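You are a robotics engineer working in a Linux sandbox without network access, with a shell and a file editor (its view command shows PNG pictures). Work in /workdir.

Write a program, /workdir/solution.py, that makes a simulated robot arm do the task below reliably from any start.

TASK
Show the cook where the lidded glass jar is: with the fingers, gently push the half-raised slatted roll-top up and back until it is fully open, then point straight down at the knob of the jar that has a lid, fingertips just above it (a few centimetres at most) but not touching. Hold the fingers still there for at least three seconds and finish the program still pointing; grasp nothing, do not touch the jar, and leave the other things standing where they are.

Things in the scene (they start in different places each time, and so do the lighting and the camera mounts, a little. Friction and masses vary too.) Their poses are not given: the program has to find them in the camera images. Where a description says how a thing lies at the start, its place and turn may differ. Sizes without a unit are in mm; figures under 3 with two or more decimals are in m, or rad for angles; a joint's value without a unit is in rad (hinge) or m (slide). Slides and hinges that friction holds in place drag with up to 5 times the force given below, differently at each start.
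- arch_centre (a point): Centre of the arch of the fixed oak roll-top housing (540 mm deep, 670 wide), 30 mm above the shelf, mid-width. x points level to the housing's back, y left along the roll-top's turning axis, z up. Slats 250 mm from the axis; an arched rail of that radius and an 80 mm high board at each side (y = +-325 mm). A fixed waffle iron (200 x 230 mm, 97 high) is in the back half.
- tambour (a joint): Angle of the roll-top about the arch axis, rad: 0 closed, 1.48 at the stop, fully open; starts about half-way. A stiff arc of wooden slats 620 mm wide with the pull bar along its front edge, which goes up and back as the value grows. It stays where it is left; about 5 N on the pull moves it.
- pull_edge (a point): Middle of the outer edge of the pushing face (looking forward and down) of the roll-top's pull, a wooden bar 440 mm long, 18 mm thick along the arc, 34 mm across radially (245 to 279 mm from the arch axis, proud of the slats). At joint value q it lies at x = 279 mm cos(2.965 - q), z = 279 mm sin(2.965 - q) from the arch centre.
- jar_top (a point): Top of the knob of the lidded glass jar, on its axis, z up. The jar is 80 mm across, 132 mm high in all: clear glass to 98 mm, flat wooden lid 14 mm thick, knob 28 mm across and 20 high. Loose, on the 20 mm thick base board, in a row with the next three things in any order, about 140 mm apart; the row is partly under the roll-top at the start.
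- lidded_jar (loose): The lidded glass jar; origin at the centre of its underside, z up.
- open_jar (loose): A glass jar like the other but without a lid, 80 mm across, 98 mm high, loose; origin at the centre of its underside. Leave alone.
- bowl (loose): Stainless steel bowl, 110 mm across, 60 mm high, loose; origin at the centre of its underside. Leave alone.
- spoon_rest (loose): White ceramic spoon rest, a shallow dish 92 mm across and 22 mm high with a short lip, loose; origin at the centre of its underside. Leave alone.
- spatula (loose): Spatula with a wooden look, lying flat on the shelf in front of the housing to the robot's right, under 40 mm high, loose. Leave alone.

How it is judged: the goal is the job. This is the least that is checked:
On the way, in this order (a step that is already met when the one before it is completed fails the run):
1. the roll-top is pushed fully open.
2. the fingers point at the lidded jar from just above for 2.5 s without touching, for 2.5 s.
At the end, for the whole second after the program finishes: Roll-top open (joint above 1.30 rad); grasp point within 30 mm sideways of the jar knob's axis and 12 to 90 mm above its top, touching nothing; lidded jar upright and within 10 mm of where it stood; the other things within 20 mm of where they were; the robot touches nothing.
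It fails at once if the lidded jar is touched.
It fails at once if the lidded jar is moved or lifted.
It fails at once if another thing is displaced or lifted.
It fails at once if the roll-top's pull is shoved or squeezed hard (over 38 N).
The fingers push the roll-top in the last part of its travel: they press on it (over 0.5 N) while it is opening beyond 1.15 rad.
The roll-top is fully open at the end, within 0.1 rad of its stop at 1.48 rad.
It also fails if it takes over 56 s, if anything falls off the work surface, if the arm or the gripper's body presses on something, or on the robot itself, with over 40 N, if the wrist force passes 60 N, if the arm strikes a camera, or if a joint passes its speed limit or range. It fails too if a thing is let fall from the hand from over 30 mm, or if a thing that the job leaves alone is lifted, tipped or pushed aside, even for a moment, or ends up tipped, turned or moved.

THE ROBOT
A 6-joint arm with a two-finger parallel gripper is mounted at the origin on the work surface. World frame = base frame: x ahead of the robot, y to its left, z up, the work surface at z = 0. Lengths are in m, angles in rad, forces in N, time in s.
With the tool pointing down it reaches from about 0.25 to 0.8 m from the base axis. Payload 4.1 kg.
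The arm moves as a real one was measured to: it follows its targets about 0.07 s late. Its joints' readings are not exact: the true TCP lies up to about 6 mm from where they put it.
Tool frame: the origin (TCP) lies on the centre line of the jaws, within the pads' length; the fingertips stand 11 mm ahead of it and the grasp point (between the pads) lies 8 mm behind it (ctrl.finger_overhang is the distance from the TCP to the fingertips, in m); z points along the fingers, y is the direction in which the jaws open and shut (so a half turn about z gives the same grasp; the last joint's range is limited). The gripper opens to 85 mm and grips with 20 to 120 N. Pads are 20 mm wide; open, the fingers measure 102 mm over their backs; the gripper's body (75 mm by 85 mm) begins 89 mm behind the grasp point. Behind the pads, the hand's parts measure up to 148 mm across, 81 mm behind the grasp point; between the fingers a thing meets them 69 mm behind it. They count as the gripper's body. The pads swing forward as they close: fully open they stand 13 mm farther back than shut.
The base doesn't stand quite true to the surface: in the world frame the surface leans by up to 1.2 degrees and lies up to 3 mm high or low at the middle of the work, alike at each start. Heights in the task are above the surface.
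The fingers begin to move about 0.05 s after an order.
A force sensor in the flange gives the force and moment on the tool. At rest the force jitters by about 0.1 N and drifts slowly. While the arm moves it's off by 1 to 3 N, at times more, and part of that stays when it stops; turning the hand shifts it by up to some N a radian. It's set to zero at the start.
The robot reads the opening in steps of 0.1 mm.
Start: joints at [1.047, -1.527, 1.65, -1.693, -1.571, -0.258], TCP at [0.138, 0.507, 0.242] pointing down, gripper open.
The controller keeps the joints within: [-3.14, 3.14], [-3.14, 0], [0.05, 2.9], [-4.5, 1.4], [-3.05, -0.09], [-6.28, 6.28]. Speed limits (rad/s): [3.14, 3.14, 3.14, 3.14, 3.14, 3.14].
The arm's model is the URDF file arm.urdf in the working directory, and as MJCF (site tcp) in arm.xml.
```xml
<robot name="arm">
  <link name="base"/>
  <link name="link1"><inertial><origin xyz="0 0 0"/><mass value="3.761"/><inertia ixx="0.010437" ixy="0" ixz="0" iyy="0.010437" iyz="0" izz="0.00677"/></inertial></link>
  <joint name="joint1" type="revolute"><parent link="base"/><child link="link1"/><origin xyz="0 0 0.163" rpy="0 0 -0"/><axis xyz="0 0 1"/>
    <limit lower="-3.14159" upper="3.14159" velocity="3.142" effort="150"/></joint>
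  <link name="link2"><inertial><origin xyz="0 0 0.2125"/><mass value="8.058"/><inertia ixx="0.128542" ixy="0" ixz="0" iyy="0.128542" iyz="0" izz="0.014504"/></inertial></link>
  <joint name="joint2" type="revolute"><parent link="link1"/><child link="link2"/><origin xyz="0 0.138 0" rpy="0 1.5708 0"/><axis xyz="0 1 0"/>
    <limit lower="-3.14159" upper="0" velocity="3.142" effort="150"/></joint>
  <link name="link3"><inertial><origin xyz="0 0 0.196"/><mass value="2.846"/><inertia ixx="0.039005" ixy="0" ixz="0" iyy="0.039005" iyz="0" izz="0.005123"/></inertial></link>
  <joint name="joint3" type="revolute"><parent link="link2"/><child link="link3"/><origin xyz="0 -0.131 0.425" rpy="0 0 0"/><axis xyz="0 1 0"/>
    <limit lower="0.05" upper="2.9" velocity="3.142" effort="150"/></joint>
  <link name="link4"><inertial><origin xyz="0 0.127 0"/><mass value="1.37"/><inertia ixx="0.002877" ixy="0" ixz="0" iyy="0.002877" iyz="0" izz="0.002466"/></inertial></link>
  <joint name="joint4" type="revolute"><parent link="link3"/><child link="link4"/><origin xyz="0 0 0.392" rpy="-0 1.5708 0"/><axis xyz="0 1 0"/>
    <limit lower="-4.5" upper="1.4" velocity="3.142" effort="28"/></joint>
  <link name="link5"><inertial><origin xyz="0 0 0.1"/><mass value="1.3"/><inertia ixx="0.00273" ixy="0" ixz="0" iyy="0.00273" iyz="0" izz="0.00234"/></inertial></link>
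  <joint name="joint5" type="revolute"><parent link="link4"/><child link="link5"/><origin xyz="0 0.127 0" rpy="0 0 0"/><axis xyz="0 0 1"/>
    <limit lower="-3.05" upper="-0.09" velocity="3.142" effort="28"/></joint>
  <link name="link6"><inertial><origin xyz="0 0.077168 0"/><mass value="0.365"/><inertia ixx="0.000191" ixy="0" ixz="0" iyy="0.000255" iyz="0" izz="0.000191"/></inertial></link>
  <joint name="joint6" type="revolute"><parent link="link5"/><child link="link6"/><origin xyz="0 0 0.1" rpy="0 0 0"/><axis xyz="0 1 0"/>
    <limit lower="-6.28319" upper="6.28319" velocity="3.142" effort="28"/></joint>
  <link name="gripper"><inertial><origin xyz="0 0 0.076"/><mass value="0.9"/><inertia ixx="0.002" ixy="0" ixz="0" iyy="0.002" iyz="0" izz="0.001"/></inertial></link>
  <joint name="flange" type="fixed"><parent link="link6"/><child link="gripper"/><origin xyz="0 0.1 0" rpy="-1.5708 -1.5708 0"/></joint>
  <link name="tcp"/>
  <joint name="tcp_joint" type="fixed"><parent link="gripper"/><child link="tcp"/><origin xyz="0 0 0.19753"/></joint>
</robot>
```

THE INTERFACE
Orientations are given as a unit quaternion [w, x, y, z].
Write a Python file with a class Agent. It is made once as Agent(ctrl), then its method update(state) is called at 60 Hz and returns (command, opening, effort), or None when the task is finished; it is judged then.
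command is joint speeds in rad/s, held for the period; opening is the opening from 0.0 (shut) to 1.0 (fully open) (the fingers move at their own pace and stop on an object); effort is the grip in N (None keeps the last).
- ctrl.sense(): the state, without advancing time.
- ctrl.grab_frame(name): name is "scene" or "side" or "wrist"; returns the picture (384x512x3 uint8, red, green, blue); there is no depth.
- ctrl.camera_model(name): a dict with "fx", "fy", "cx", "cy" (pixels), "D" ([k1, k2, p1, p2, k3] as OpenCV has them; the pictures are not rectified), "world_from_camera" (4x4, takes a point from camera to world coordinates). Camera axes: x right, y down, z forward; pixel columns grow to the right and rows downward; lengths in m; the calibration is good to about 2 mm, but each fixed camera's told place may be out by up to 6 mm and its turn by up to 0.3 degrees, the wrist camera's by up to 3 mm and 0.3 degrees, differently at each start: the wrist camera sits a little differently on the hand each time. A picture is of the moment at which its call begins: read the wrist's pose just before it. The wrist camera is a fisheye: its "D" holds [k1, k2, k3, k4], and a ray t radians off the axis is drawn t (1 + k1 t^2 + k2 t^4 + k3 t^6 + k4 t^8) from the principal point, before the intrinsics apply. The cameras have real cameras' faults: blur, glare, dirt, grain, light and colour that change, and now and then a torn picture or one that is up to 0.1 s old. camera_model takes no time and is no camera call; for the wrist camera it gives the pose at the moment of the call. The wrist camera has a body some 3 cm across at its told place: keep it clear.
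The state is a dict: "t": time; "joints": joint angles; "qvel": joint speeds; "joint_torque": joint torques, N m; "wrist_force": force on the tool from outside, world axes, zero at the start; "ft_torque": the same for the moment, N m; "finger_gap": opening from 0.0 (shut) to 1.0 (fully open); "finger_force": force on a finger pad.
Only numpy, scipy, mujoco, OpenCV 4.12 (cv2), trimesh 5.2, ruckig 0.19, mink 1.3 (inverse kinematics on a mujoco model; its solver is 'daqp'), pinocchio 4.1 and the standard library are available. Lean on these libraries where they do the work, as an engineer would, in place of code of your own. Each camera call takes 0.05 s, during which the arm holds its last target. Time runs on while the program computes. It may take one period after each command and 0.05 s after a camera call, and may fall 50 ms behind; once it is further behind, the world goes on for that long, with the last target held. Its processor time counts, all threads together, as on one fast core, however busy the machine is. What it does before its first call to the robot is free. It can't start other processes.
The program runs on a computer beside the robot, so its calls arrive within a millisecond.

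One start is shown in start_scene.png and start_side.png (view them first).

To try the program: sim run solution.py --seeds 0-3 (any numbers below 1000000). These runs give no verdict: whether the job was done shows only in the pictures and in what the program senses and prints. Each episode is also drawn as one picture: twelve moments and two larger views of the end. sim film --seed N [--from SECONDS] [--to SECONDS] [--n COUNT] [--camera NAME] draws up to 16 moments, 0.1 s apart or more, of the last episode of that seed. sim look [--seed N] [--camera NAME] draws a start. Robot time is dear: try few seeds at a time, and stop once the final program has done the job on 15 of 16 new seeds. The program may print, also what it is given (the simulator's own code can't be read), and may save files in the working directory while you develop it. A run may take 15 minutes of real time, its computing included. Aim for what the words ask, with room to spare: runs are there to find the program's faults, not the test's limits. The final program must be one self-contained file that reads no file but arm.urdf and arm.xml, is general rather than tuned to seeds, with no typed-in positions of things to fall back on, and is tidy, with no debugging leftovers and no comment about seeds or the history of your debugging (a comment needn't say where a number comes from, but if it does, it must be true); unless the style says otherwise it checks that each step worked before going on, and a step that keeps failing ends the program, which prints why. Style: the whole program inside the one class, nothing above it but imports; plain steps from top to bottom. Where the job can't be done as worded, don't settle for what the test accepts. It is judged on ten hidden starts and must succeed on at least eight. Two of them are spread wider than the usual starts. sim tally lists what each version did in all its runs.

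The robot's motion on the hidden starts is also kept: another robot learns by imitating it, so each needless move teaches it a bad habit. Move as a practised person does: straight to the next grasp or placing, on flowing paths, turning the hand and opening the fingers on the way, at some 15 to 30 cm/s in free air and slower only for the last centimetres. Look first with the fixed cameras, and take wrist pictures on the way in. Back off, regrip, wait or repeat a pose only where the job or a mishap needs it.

View /workdir/start_scene.png

View /workdir/start_side.png

```bash
cd /workdir; ls -la; cat arm.xml; sim --help; sim run --help; sim look --help; nproc
```

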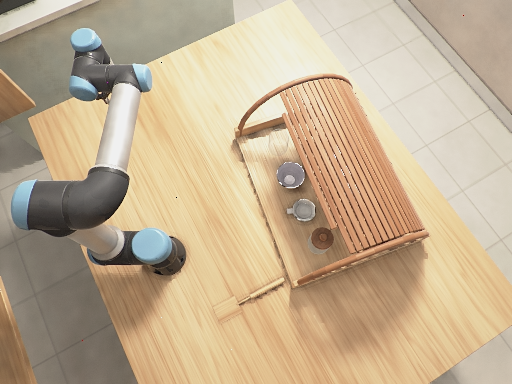

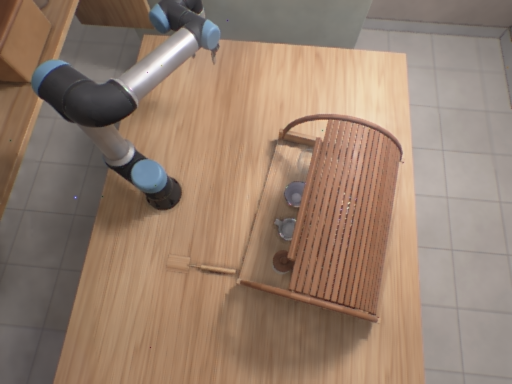

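```text
total 512
drwxr-xr-x  3 agent agent   4096 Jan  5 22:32 .
drwxr-xr-x 23 root  root    4096 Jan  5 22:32 ..
-rw-r--r--  1 agent agent   2854 Jan  1  1970 arm.urdf
-rw-r--r--  1 agent agent   1909 Jan  1  1970 arm.xml
drwxr-xr-x  2 agent agent   4096 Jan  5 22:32 pics
-rw-r--r--  1 agent agent 292858 Jan  1  1970 start_scene.png
-rw-r--r--  1 agent agent 208270 Jan  1  1970 start_side.png
<mujoco model="arm">
  <compiler angle="radian" eulerseq="XYZ"/>
  <worldbody>
    <body name="link1" pos="0 0 0.163" euler="0 0 -0">
      <joint name="joint1" axis="0 0 1" range="-3.14159 3.14159" armature="2.92"/>
      <inertial pos="0 0 0" mass="3.761" fullinertia="0.010437 0.010437 0.00677 0 0 0"/>
      <body name="link2" pos="0 0.138 0" euler="0 1.5708 0">
        <joint name="joint2" axis="0 1 0" range="-3.14159 0" armature="2.92"/>
        <inertial pos="0 0 0.2125" mass="8.058" fullinertia="0.128542 0.128542 0.014504 0 0 0"/>
        <body name="link3" pos="0 -0.131 0.425" euler="0 0 0">
          <joint name="joint3" axis="0 1 0" range="0.05 2.9" armature="2.59"/>
          <inertial pos="0 0 0.196" mass="2.846" fullinertia="0.039005 0.039005 0.005123 0 0 0"/>
          <body name="link4" pos="0 0 0.392" euler="-0 1.5708 0">
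            <joint name="joint4" axis="0 1 0" range="-4.5 1.4" armature="0.303"/>
            <inertial pos="0 0.127 0" mass="1.37" fullinertia="0.002877 0.002877 0.002466 0 0 0"/>
            <body name="link5" pos="0 0.127 0" euler="0 0 0">
              <joint name="joint5" axis="0 0 1" range="-3.05 -0.09" armature="0.298"/>
              <inertial pos="0 0 0.1" mass="1.3" fullinertia="0.00273 0.00273 0.00234 0 0 0"/>
              <body name="link6" pos="0 0 0.1" euler="0 0 0">
                <joint name="joint6" axis="0 1 0" range="-6.28319 6.28319" armature="0.292"/>
                <inertial pos="0 0.077168 0" mass="0.365" fullinertia="0.000191 0.000255 0.000191 0 0 0"/>
                <body name="gripper" pos="0 0.1 0" euler="-1.5708 -1.5708 0">
                  <inertial pos="0 0 0.076" mass="0.9" diaginertia="0.002 0.002 0.001"/>
                  <site name="tcp" pos="0 0 0.19753"/>
                </body>
              </body>
            </body>
          </body>
        </body>
      </body>
    </body>
  </worldbody>
</mujoco>usage: sim [-h] {run,look,film,tally} ...

positional arguments:
  {run,look,film,tally}

options:
  -h, --help            show this help message and exit
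usage: sim run [-h] [--seeds SEEDS] [--film] program

positional arguments:
  program

options:
  -h, --help     show this help message and exit
  --seeds SEEDS
  --film
usage: sim look [-h] [--seed SEED] [--camera CAMERA]

options:
  -h, --help       show this help message and exit
  --seed SEED
  --camera CAMERA
4
```

```bash
cd /workdir; mkdir -p data; cat > grab.py <<'E'
import numpy as np, pickle, time
class Agent:
    def __init__(s,ctrl):
        s.c=ctrl
    def update(s,st):
        d={'st':st,'over':s.c.finger_overhang}
        for n in ('scene','side','wrist'):
            d[n]=(s.c.camera_model(n),[s.c.grab_frame(n) for i in range(3)])
        k=int(abs(d['scene'][0]['world_from_camera'][0][3])*1e7)
        pickle.dump(d,open('data/g_%d.pkl'%k,'wb'))
        print(k)
        return None
E
time sim run grab.py --seeds 0-11; ls data pics; sim look --seed 1; sim tally
```

```text
seed 0: ran (1.75 s)
  peaks (forces smoothed over 0.04 s; joint_speed as a share of its limit): {'wrist_N': 0.02, 'joint_speed': 0.0}
  printed:
    1778962
seed 1: ran (1.75 s)
  peaks (forces smoothed over 0.04 s; joint_speed as a share of its limit): {'wrist_N': 0.02, 'joint_speed': 0.0}
  printed:
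    1807168
seed 2: ran (1.75 s)
  peaks (forces smoothed over 0.04 s; joint_speed as a share of its limit): {'wrist_N': 0.02, 'joint_speed': 0.0}
  printed:
    1972145
seed 3: ran (1.75 s)
  peaks (forces smoothed over 0.04 s; joint_speed as a share of its limit): {'wrist_N': 0.02, 'joint_speed': 0.0}
  printed:
    1964375
seed 4: ran (1.75 s)
  peaks (forces smoothed over 0.04 s; joint_speed as a share of its limit): {'wrist_N': 0.02, 'joint_speed': 0.0}
  printed:
    1940089
seed 5: ran (1.75 s)
  peaks (forces smoothed over 0.04 s; joint_speed as a share of its limit): {'wrist_N': 0.02, 'joint_speed': 0.0}
  printed:
    1842379
seed 6: ran (1.75 s)
  peaks (forces smoothed over 0.04 s; joint_speed as a share of its limit): {'wrist_N': 0.02, 'joint_speed': 0.0}
  printed:
    1795640
seed 7: ran (1.75 s)
  peaks (forces smoothed over 0.04 s; joint_speed as a share of its limit): {'wrist_N': 0.02, 'joint_speed': 0.0}
  printed:
    1721728
seed 8: ran (1.75 s)
  peaks (forces smoothed over 0.04 s; joint_speed as a share of its limit): {'wrist_N': 0.02, 'joint_speed': 0.0}
  printed:
    2112305
seed 9: ran (1.75 s)
  peaks (forces smoothed over 0.04 s; joint_speed as a share of its limit): {'wrist_N': 0.02, 'joint_speed': 0.0}
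  printed:
    1854608
seed 10: ran (1.75 s)
  peaks (forces smoothed over 0.04 s; joint_speed as a share of its limit): {'wrist_N': 0.02, 'joint_speed': 0.0}
  printed:
    1810643
seed 11: ran (1.75 s)
  peaks (forces smoothed over 0.04 s; joint_speed as a share of its limit): {'wrist_N': 0.02, 'joint_speed': 0.0}
  printed:
    1726432
12 run
data:
g_1721728.pkl
g_1726432.pkl
g_1778962.pkl
g_1795640.pkl
g_1807168.pkl
g_1810643.pkl
g_1842379.pkl
g_1854608.pkl
g_1940089.pkl
g_1964375.pkl
g_1972145.pkl
g_2112305.pkl

pics:
picture: /workdir/pics/look_1.png
version 1, grab.py: 12 runs, on seeds 0-11; peak wrist force 0 N, highest fall 0 mm, largest shift of a thing to be left alone 0 mm
The program as it stands hasn't run.

real	0m16.533s
user	0m0.018s
sys	0m0.010s
```

```bash
cd /workdir; i=0; for k in 1778962 1807168 1972145 1964375 1940089 1842379 1795640 1721728 2112305 1854608 1810643 1726432; do mv data/g_$k.pkl data/s$i.pkl; i=$((i+1)); done
cat > v.py <<'E'
import pickle,numpy as np,cv2
np.set_printoptions(precision=4,suppress=True)
D=[pickle.load(open(f'data/s{i}.pkl','rb')) for i in range(12)]
for i in (0,1):
  for n in ('scene','side','wrist'): print(n,D[i][n][0])
print(D[0]['st'],D[0]['over'])
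for n in ('scene','side','wrist'):
    im=np.vstack([np.hstack([D[r*4+c][n][1][0] for c in range(4)]) for r in range(3)])
    cv2.imwrite(f'pics/all_{n}.png',im[...,::-1])
E
python v.py
```

View /workdir/pics/all_scene.png

View /workdir/pics/all_side.png

View /workdir/pics/all_wrist.png

View /workdir/pics/look_1.png

```text
scene {'fx': 368.848, 'fy': 368.73066666666665, 'cx': 257.58, 'cy': 191.2493333333333, 'D': array([ 0.0076, -0.0499, -0.0001, -0.0005,  0.0331]), 'world_from_camera': array([[ 0.839 , -0.5181,  0.1663,  0.1779],
       [-0.544 , -0.7907,  0.2808, -0.401 ],
       [-0.014 , -0.326 , -0.9453,  1.4447],
       [ 0.    ,  0.    ,  0.    ,  1.    ]])}
side {'fx': 312.56, 'fy': 312.12, 'cx': 259.212, 'cy': 193.892, 'D': array([-0.0551,  0.0623, -0.0006,  0.0009, -0.0206]), 'world_from_camera': array([[ 0.9968,  0.0759, -0.0243,  0.4447],
       [ 0.0797, -0.9395,  0.3332, -0.4137],
       [ 0.0024, -0.334 , -0.9426,  1.2477],
       [ 0.    ,  0.    ,  0.    ,  1.    ]])}
wrist {'fx': 239.27040000000002, 'fy': 239.34080000000003, 'cx': 253.48080000000002, 'cy': 218.668, 'D': array([-0.0229,  0.0008, -0.0012, -0.0002]), 'world_from_camera': array([[ 0.9651, -0.2537, -0.0657,  0.1577],
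       [-0.262 , -0.9343, -0.2417,  0.5789],
       [-0.0001,  0.2505, -0.9681,  0.4194],
       [ 0.    ,  0.    ,  0.    ,  1.    ]])}
scene {'fx': 368.848, 'fy': 368.73066666666665, 'cx': 257.58, 'cy': 191.2493333333333, 'D': array([ 0.0076, -0.0499, -0.0001, -0.0005,  0.0331]), 'world_from_camera': array([[ 0.8688, -0.4651,  0.1697,  0.1807],
       [-0.4951, -0.8114,  0.3108, -0.4217],
       [-0.0068, -0.354 , -0.9352,  1.4059],
       [ 0.    ,  0.    ,  0.    ,  1.    ]])}
side {'fx': 312.56, 'fy': 312.12, 'cx': 259.212, 'cy': 193.892, 'D': array([-0.0551,  0.0623, -0.0006,  0.0009, -0.0206]), 'world_from_camera': array([[ 0.9987,  0.0455, -0.025 ,  0.4443],
       [ 0.0511, -0.9436,  0.3272, -0.3997],
       [-0.0087, -0.328 , -0.9446,  1.2624],
       [ 0.    ,  0.    ,  0.    ,  1.    ]])}
wrist {'fx': 239.27040000000002, 'fy': 239.34080000000003, 'cx': 253.48080000000002, 'cy': 218.668, 'D': array([-0.0229,  0.0008, -0.0012, -0.0002]), 'world_from_camera': array([[ 0.9651, -0.2537, -0.0657,  0.1577],
       [-0.262 , -0.9343, -0.2417,  0.5789],
       [-0.0001,  0.2505, -0.9681,  0.4194],
       [ 0.    ,  0.    ,  0.    ,  1.    ]])}
{'t': 0.0, 'joints': array([ 1.0469, -1.5271,  1.6496, -1.6932, -1.5708, -0.2581]), 'qvel': array([ 0.0004, -0.0001, -0.0011, -0.0008, -0.0009, -0.0002]), 'joint_torque': array([  0.0588, -25.4956, -22.9255,  -2.5107,  -0.0147,   0.0035]), 'wrist_force': array([0., 0., 0.]), 'ft_torque': array([-0.    , -0.0005,  0.0003]), 'finger_force': 0.0, 'finger_gap': 1.000327868852459} 0.011
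```

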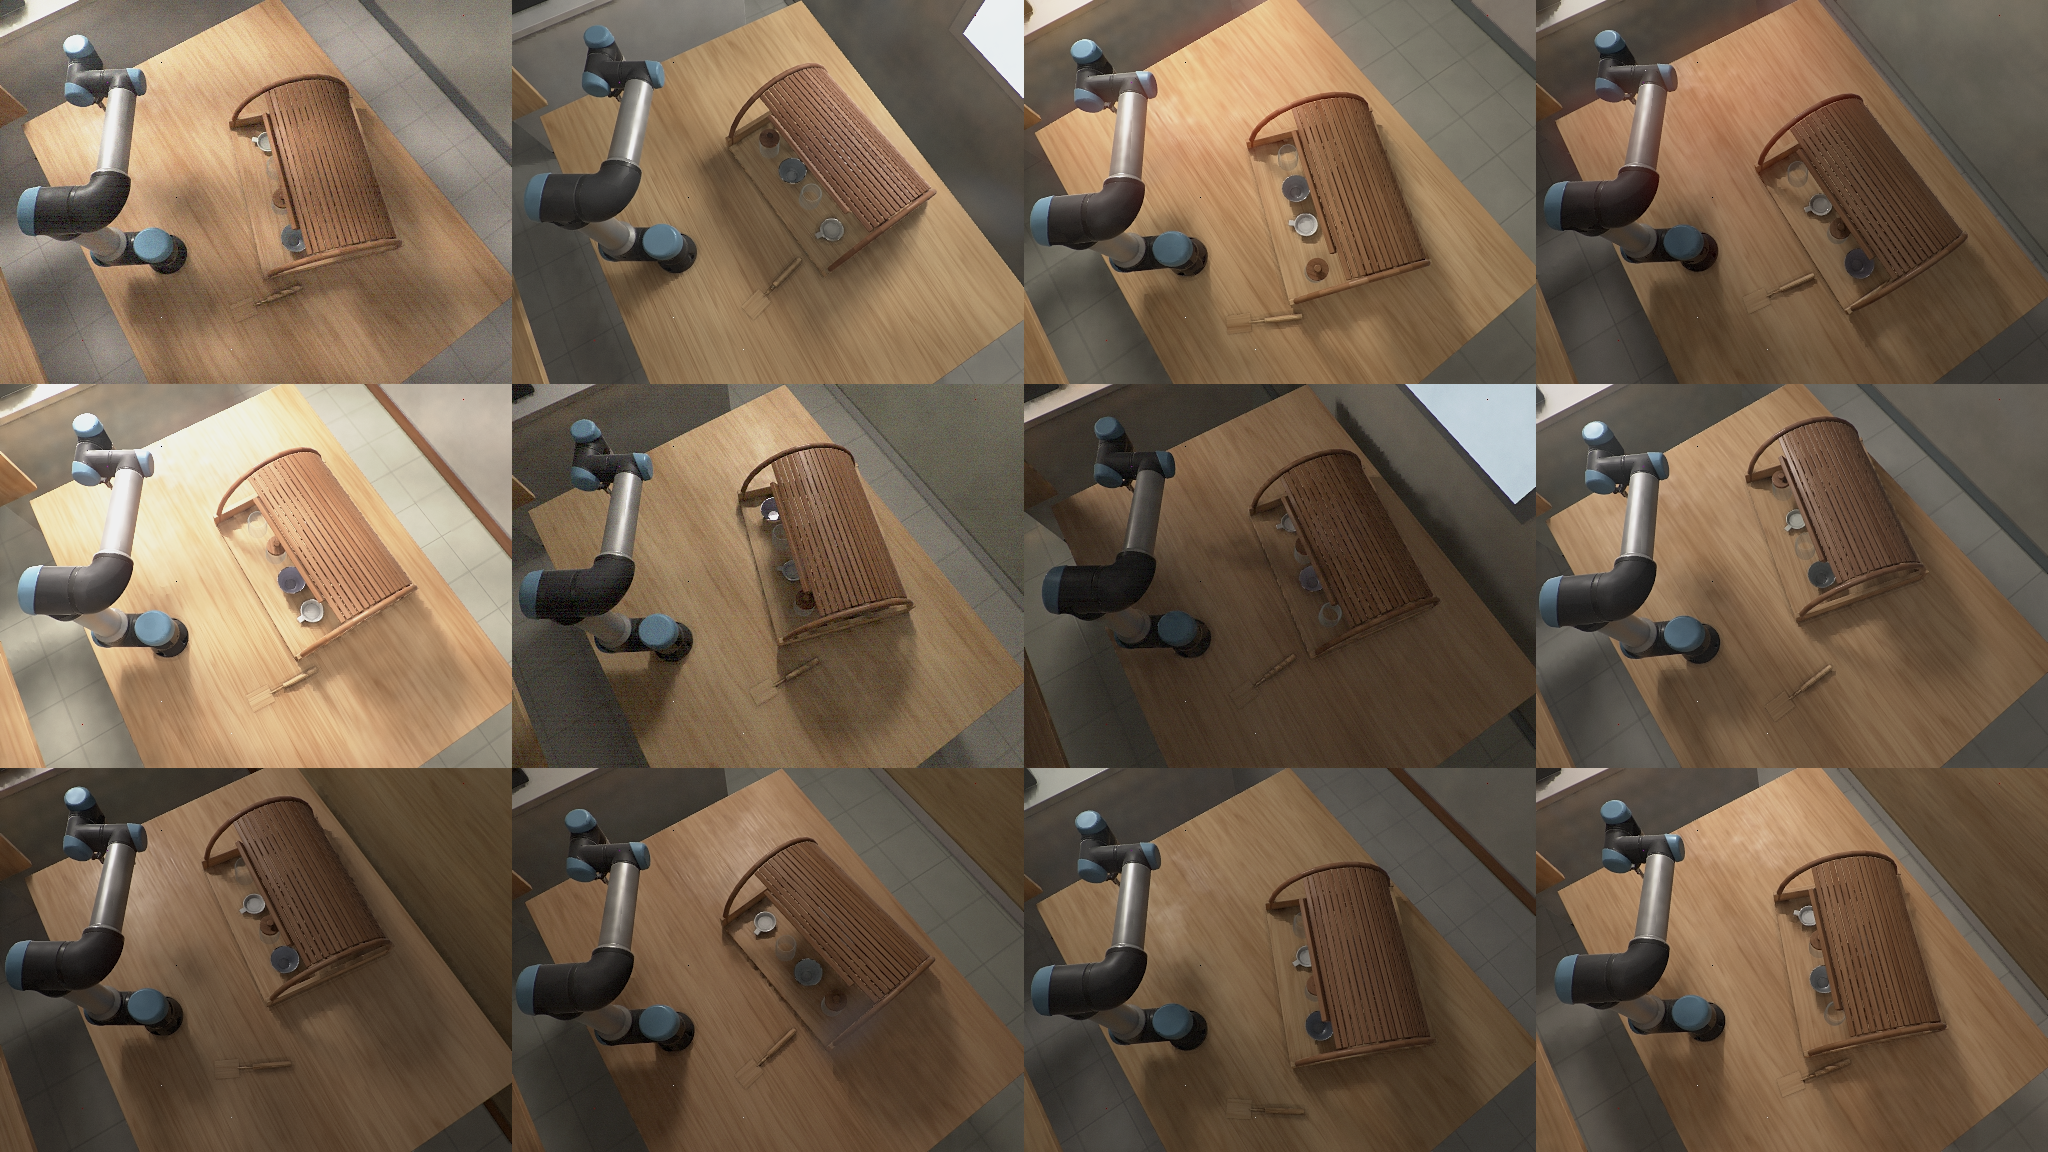

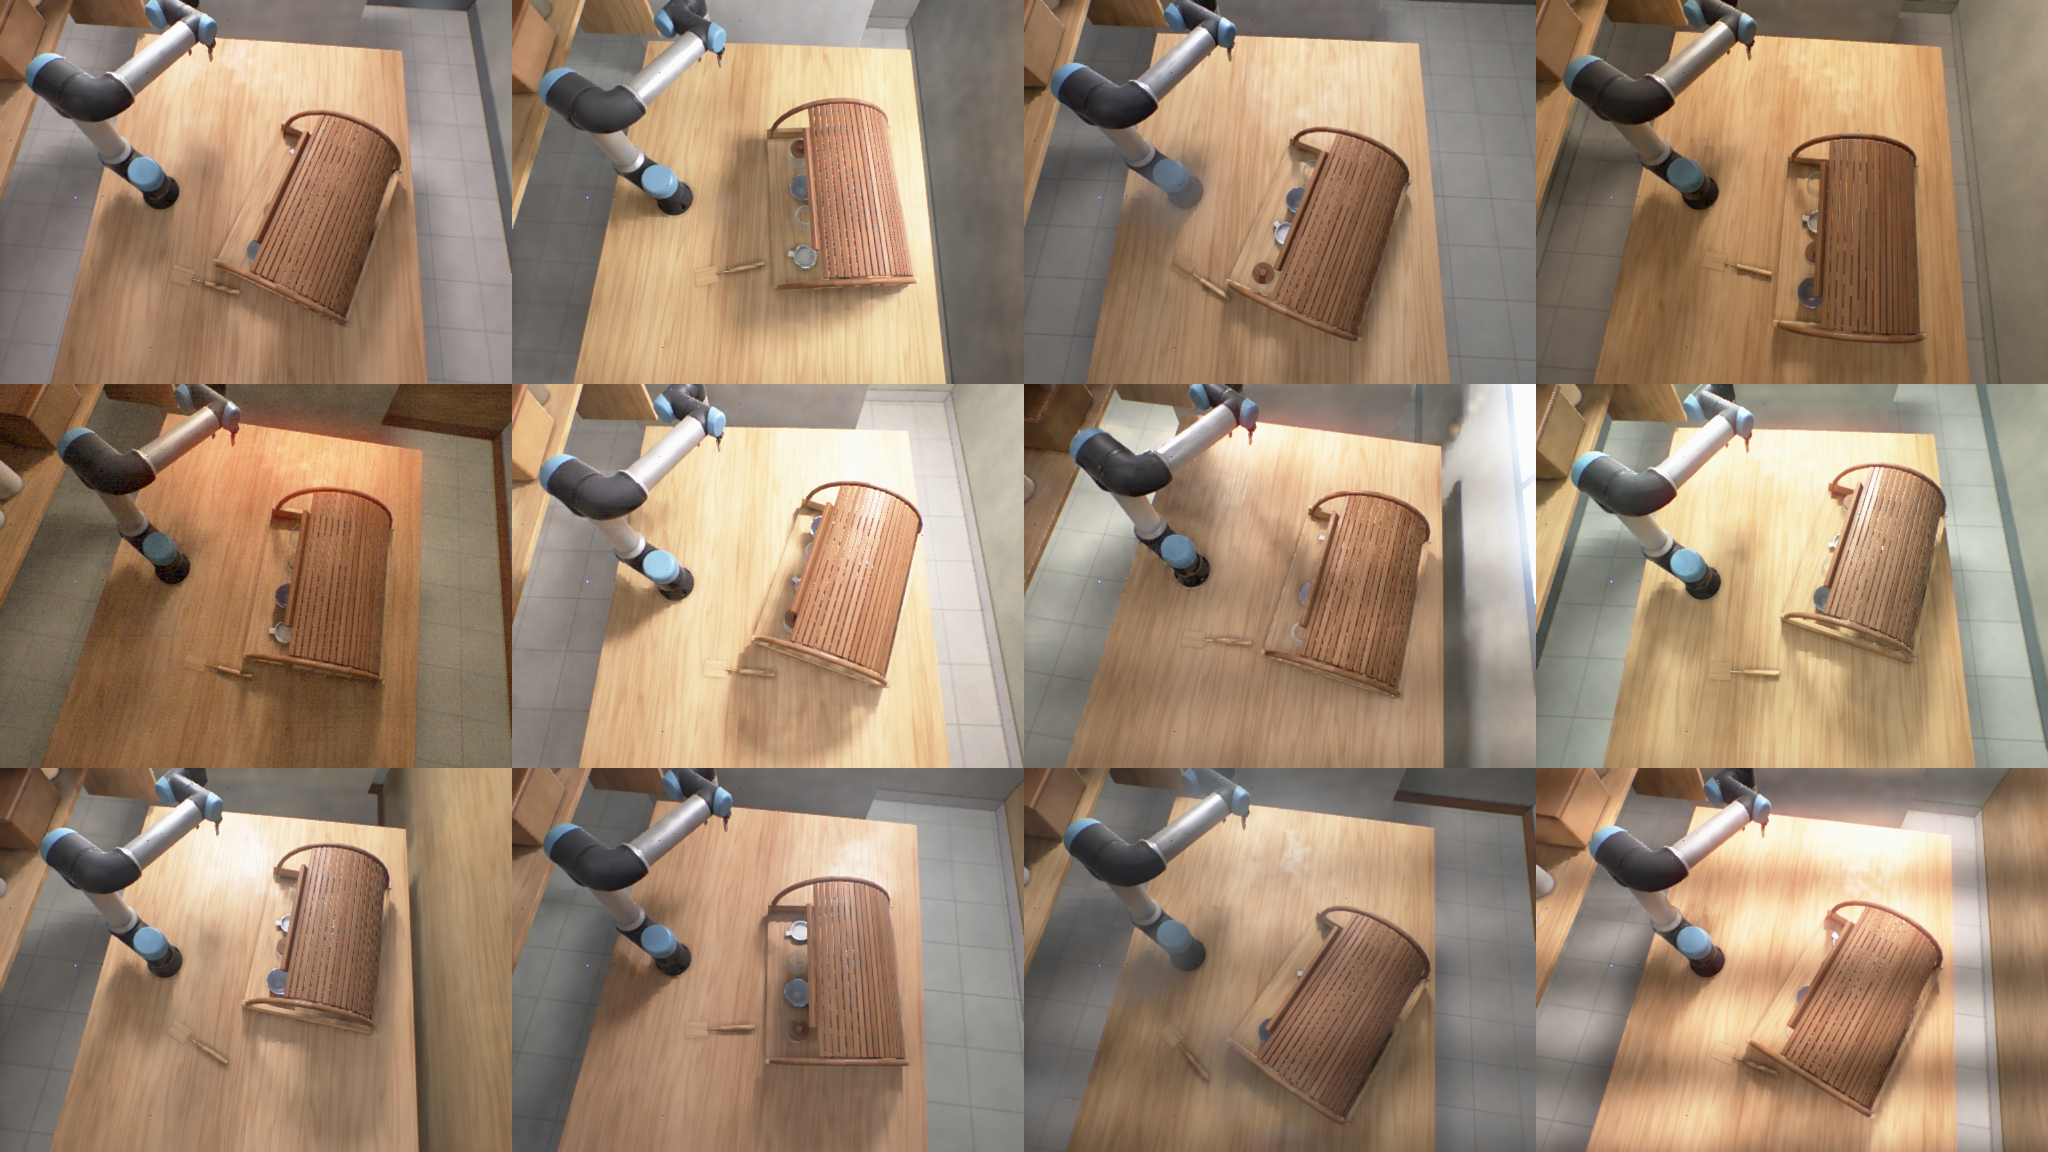

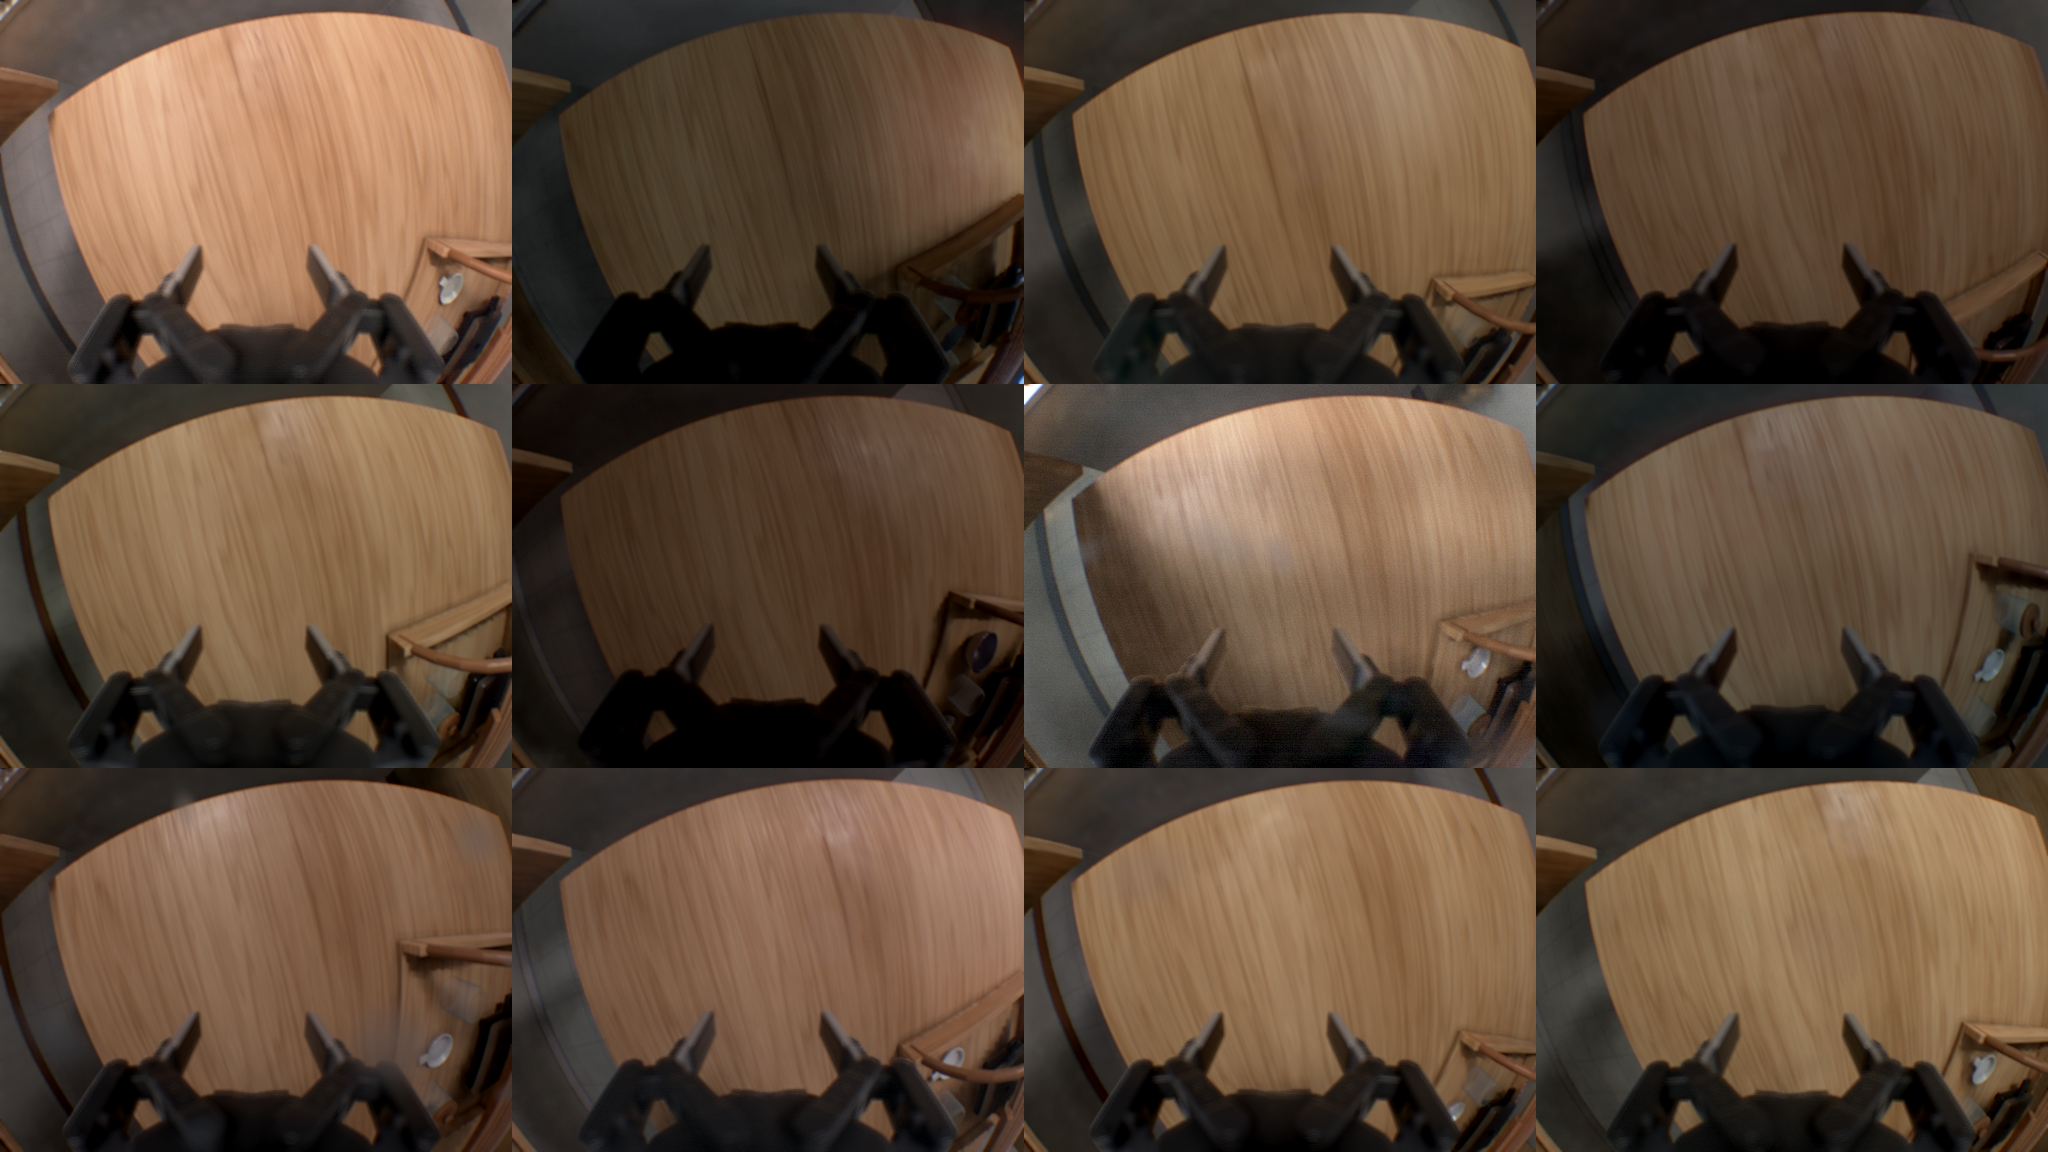

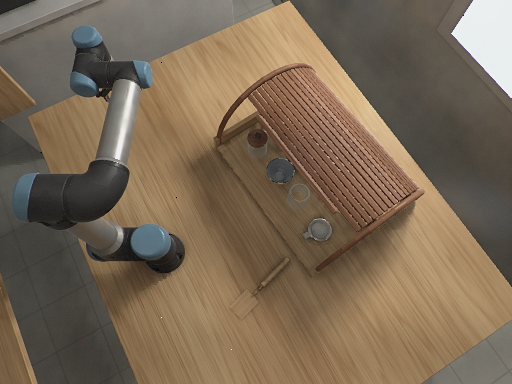

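```bash
cd /workdir; cat > v.py <<'E'
import pickle,numpy as np,cv2
D=[pickle.load(open(f'data/s{i}.pkl','rb')) for i in range(12)]
def z(i,n,x,y):
    im=np.mean(D[i][n][1],0).astype(np.uint8)[y:y+250,x:x+240]
    return cv2.resize(im,None,fx=4,fy=4,interpolation=cv2.INTER_CUBIC)
cv2.imwrite('pics/z.png',np.vstack([np.hstack([z(2,'scene',200,75),z(2,'side',185,105)]),np.hstack([z(7,'scene',190,10),z(7,'side',200,50)])])[...,::-1])
E
python v.py
```

View /workdir/pics/z.png

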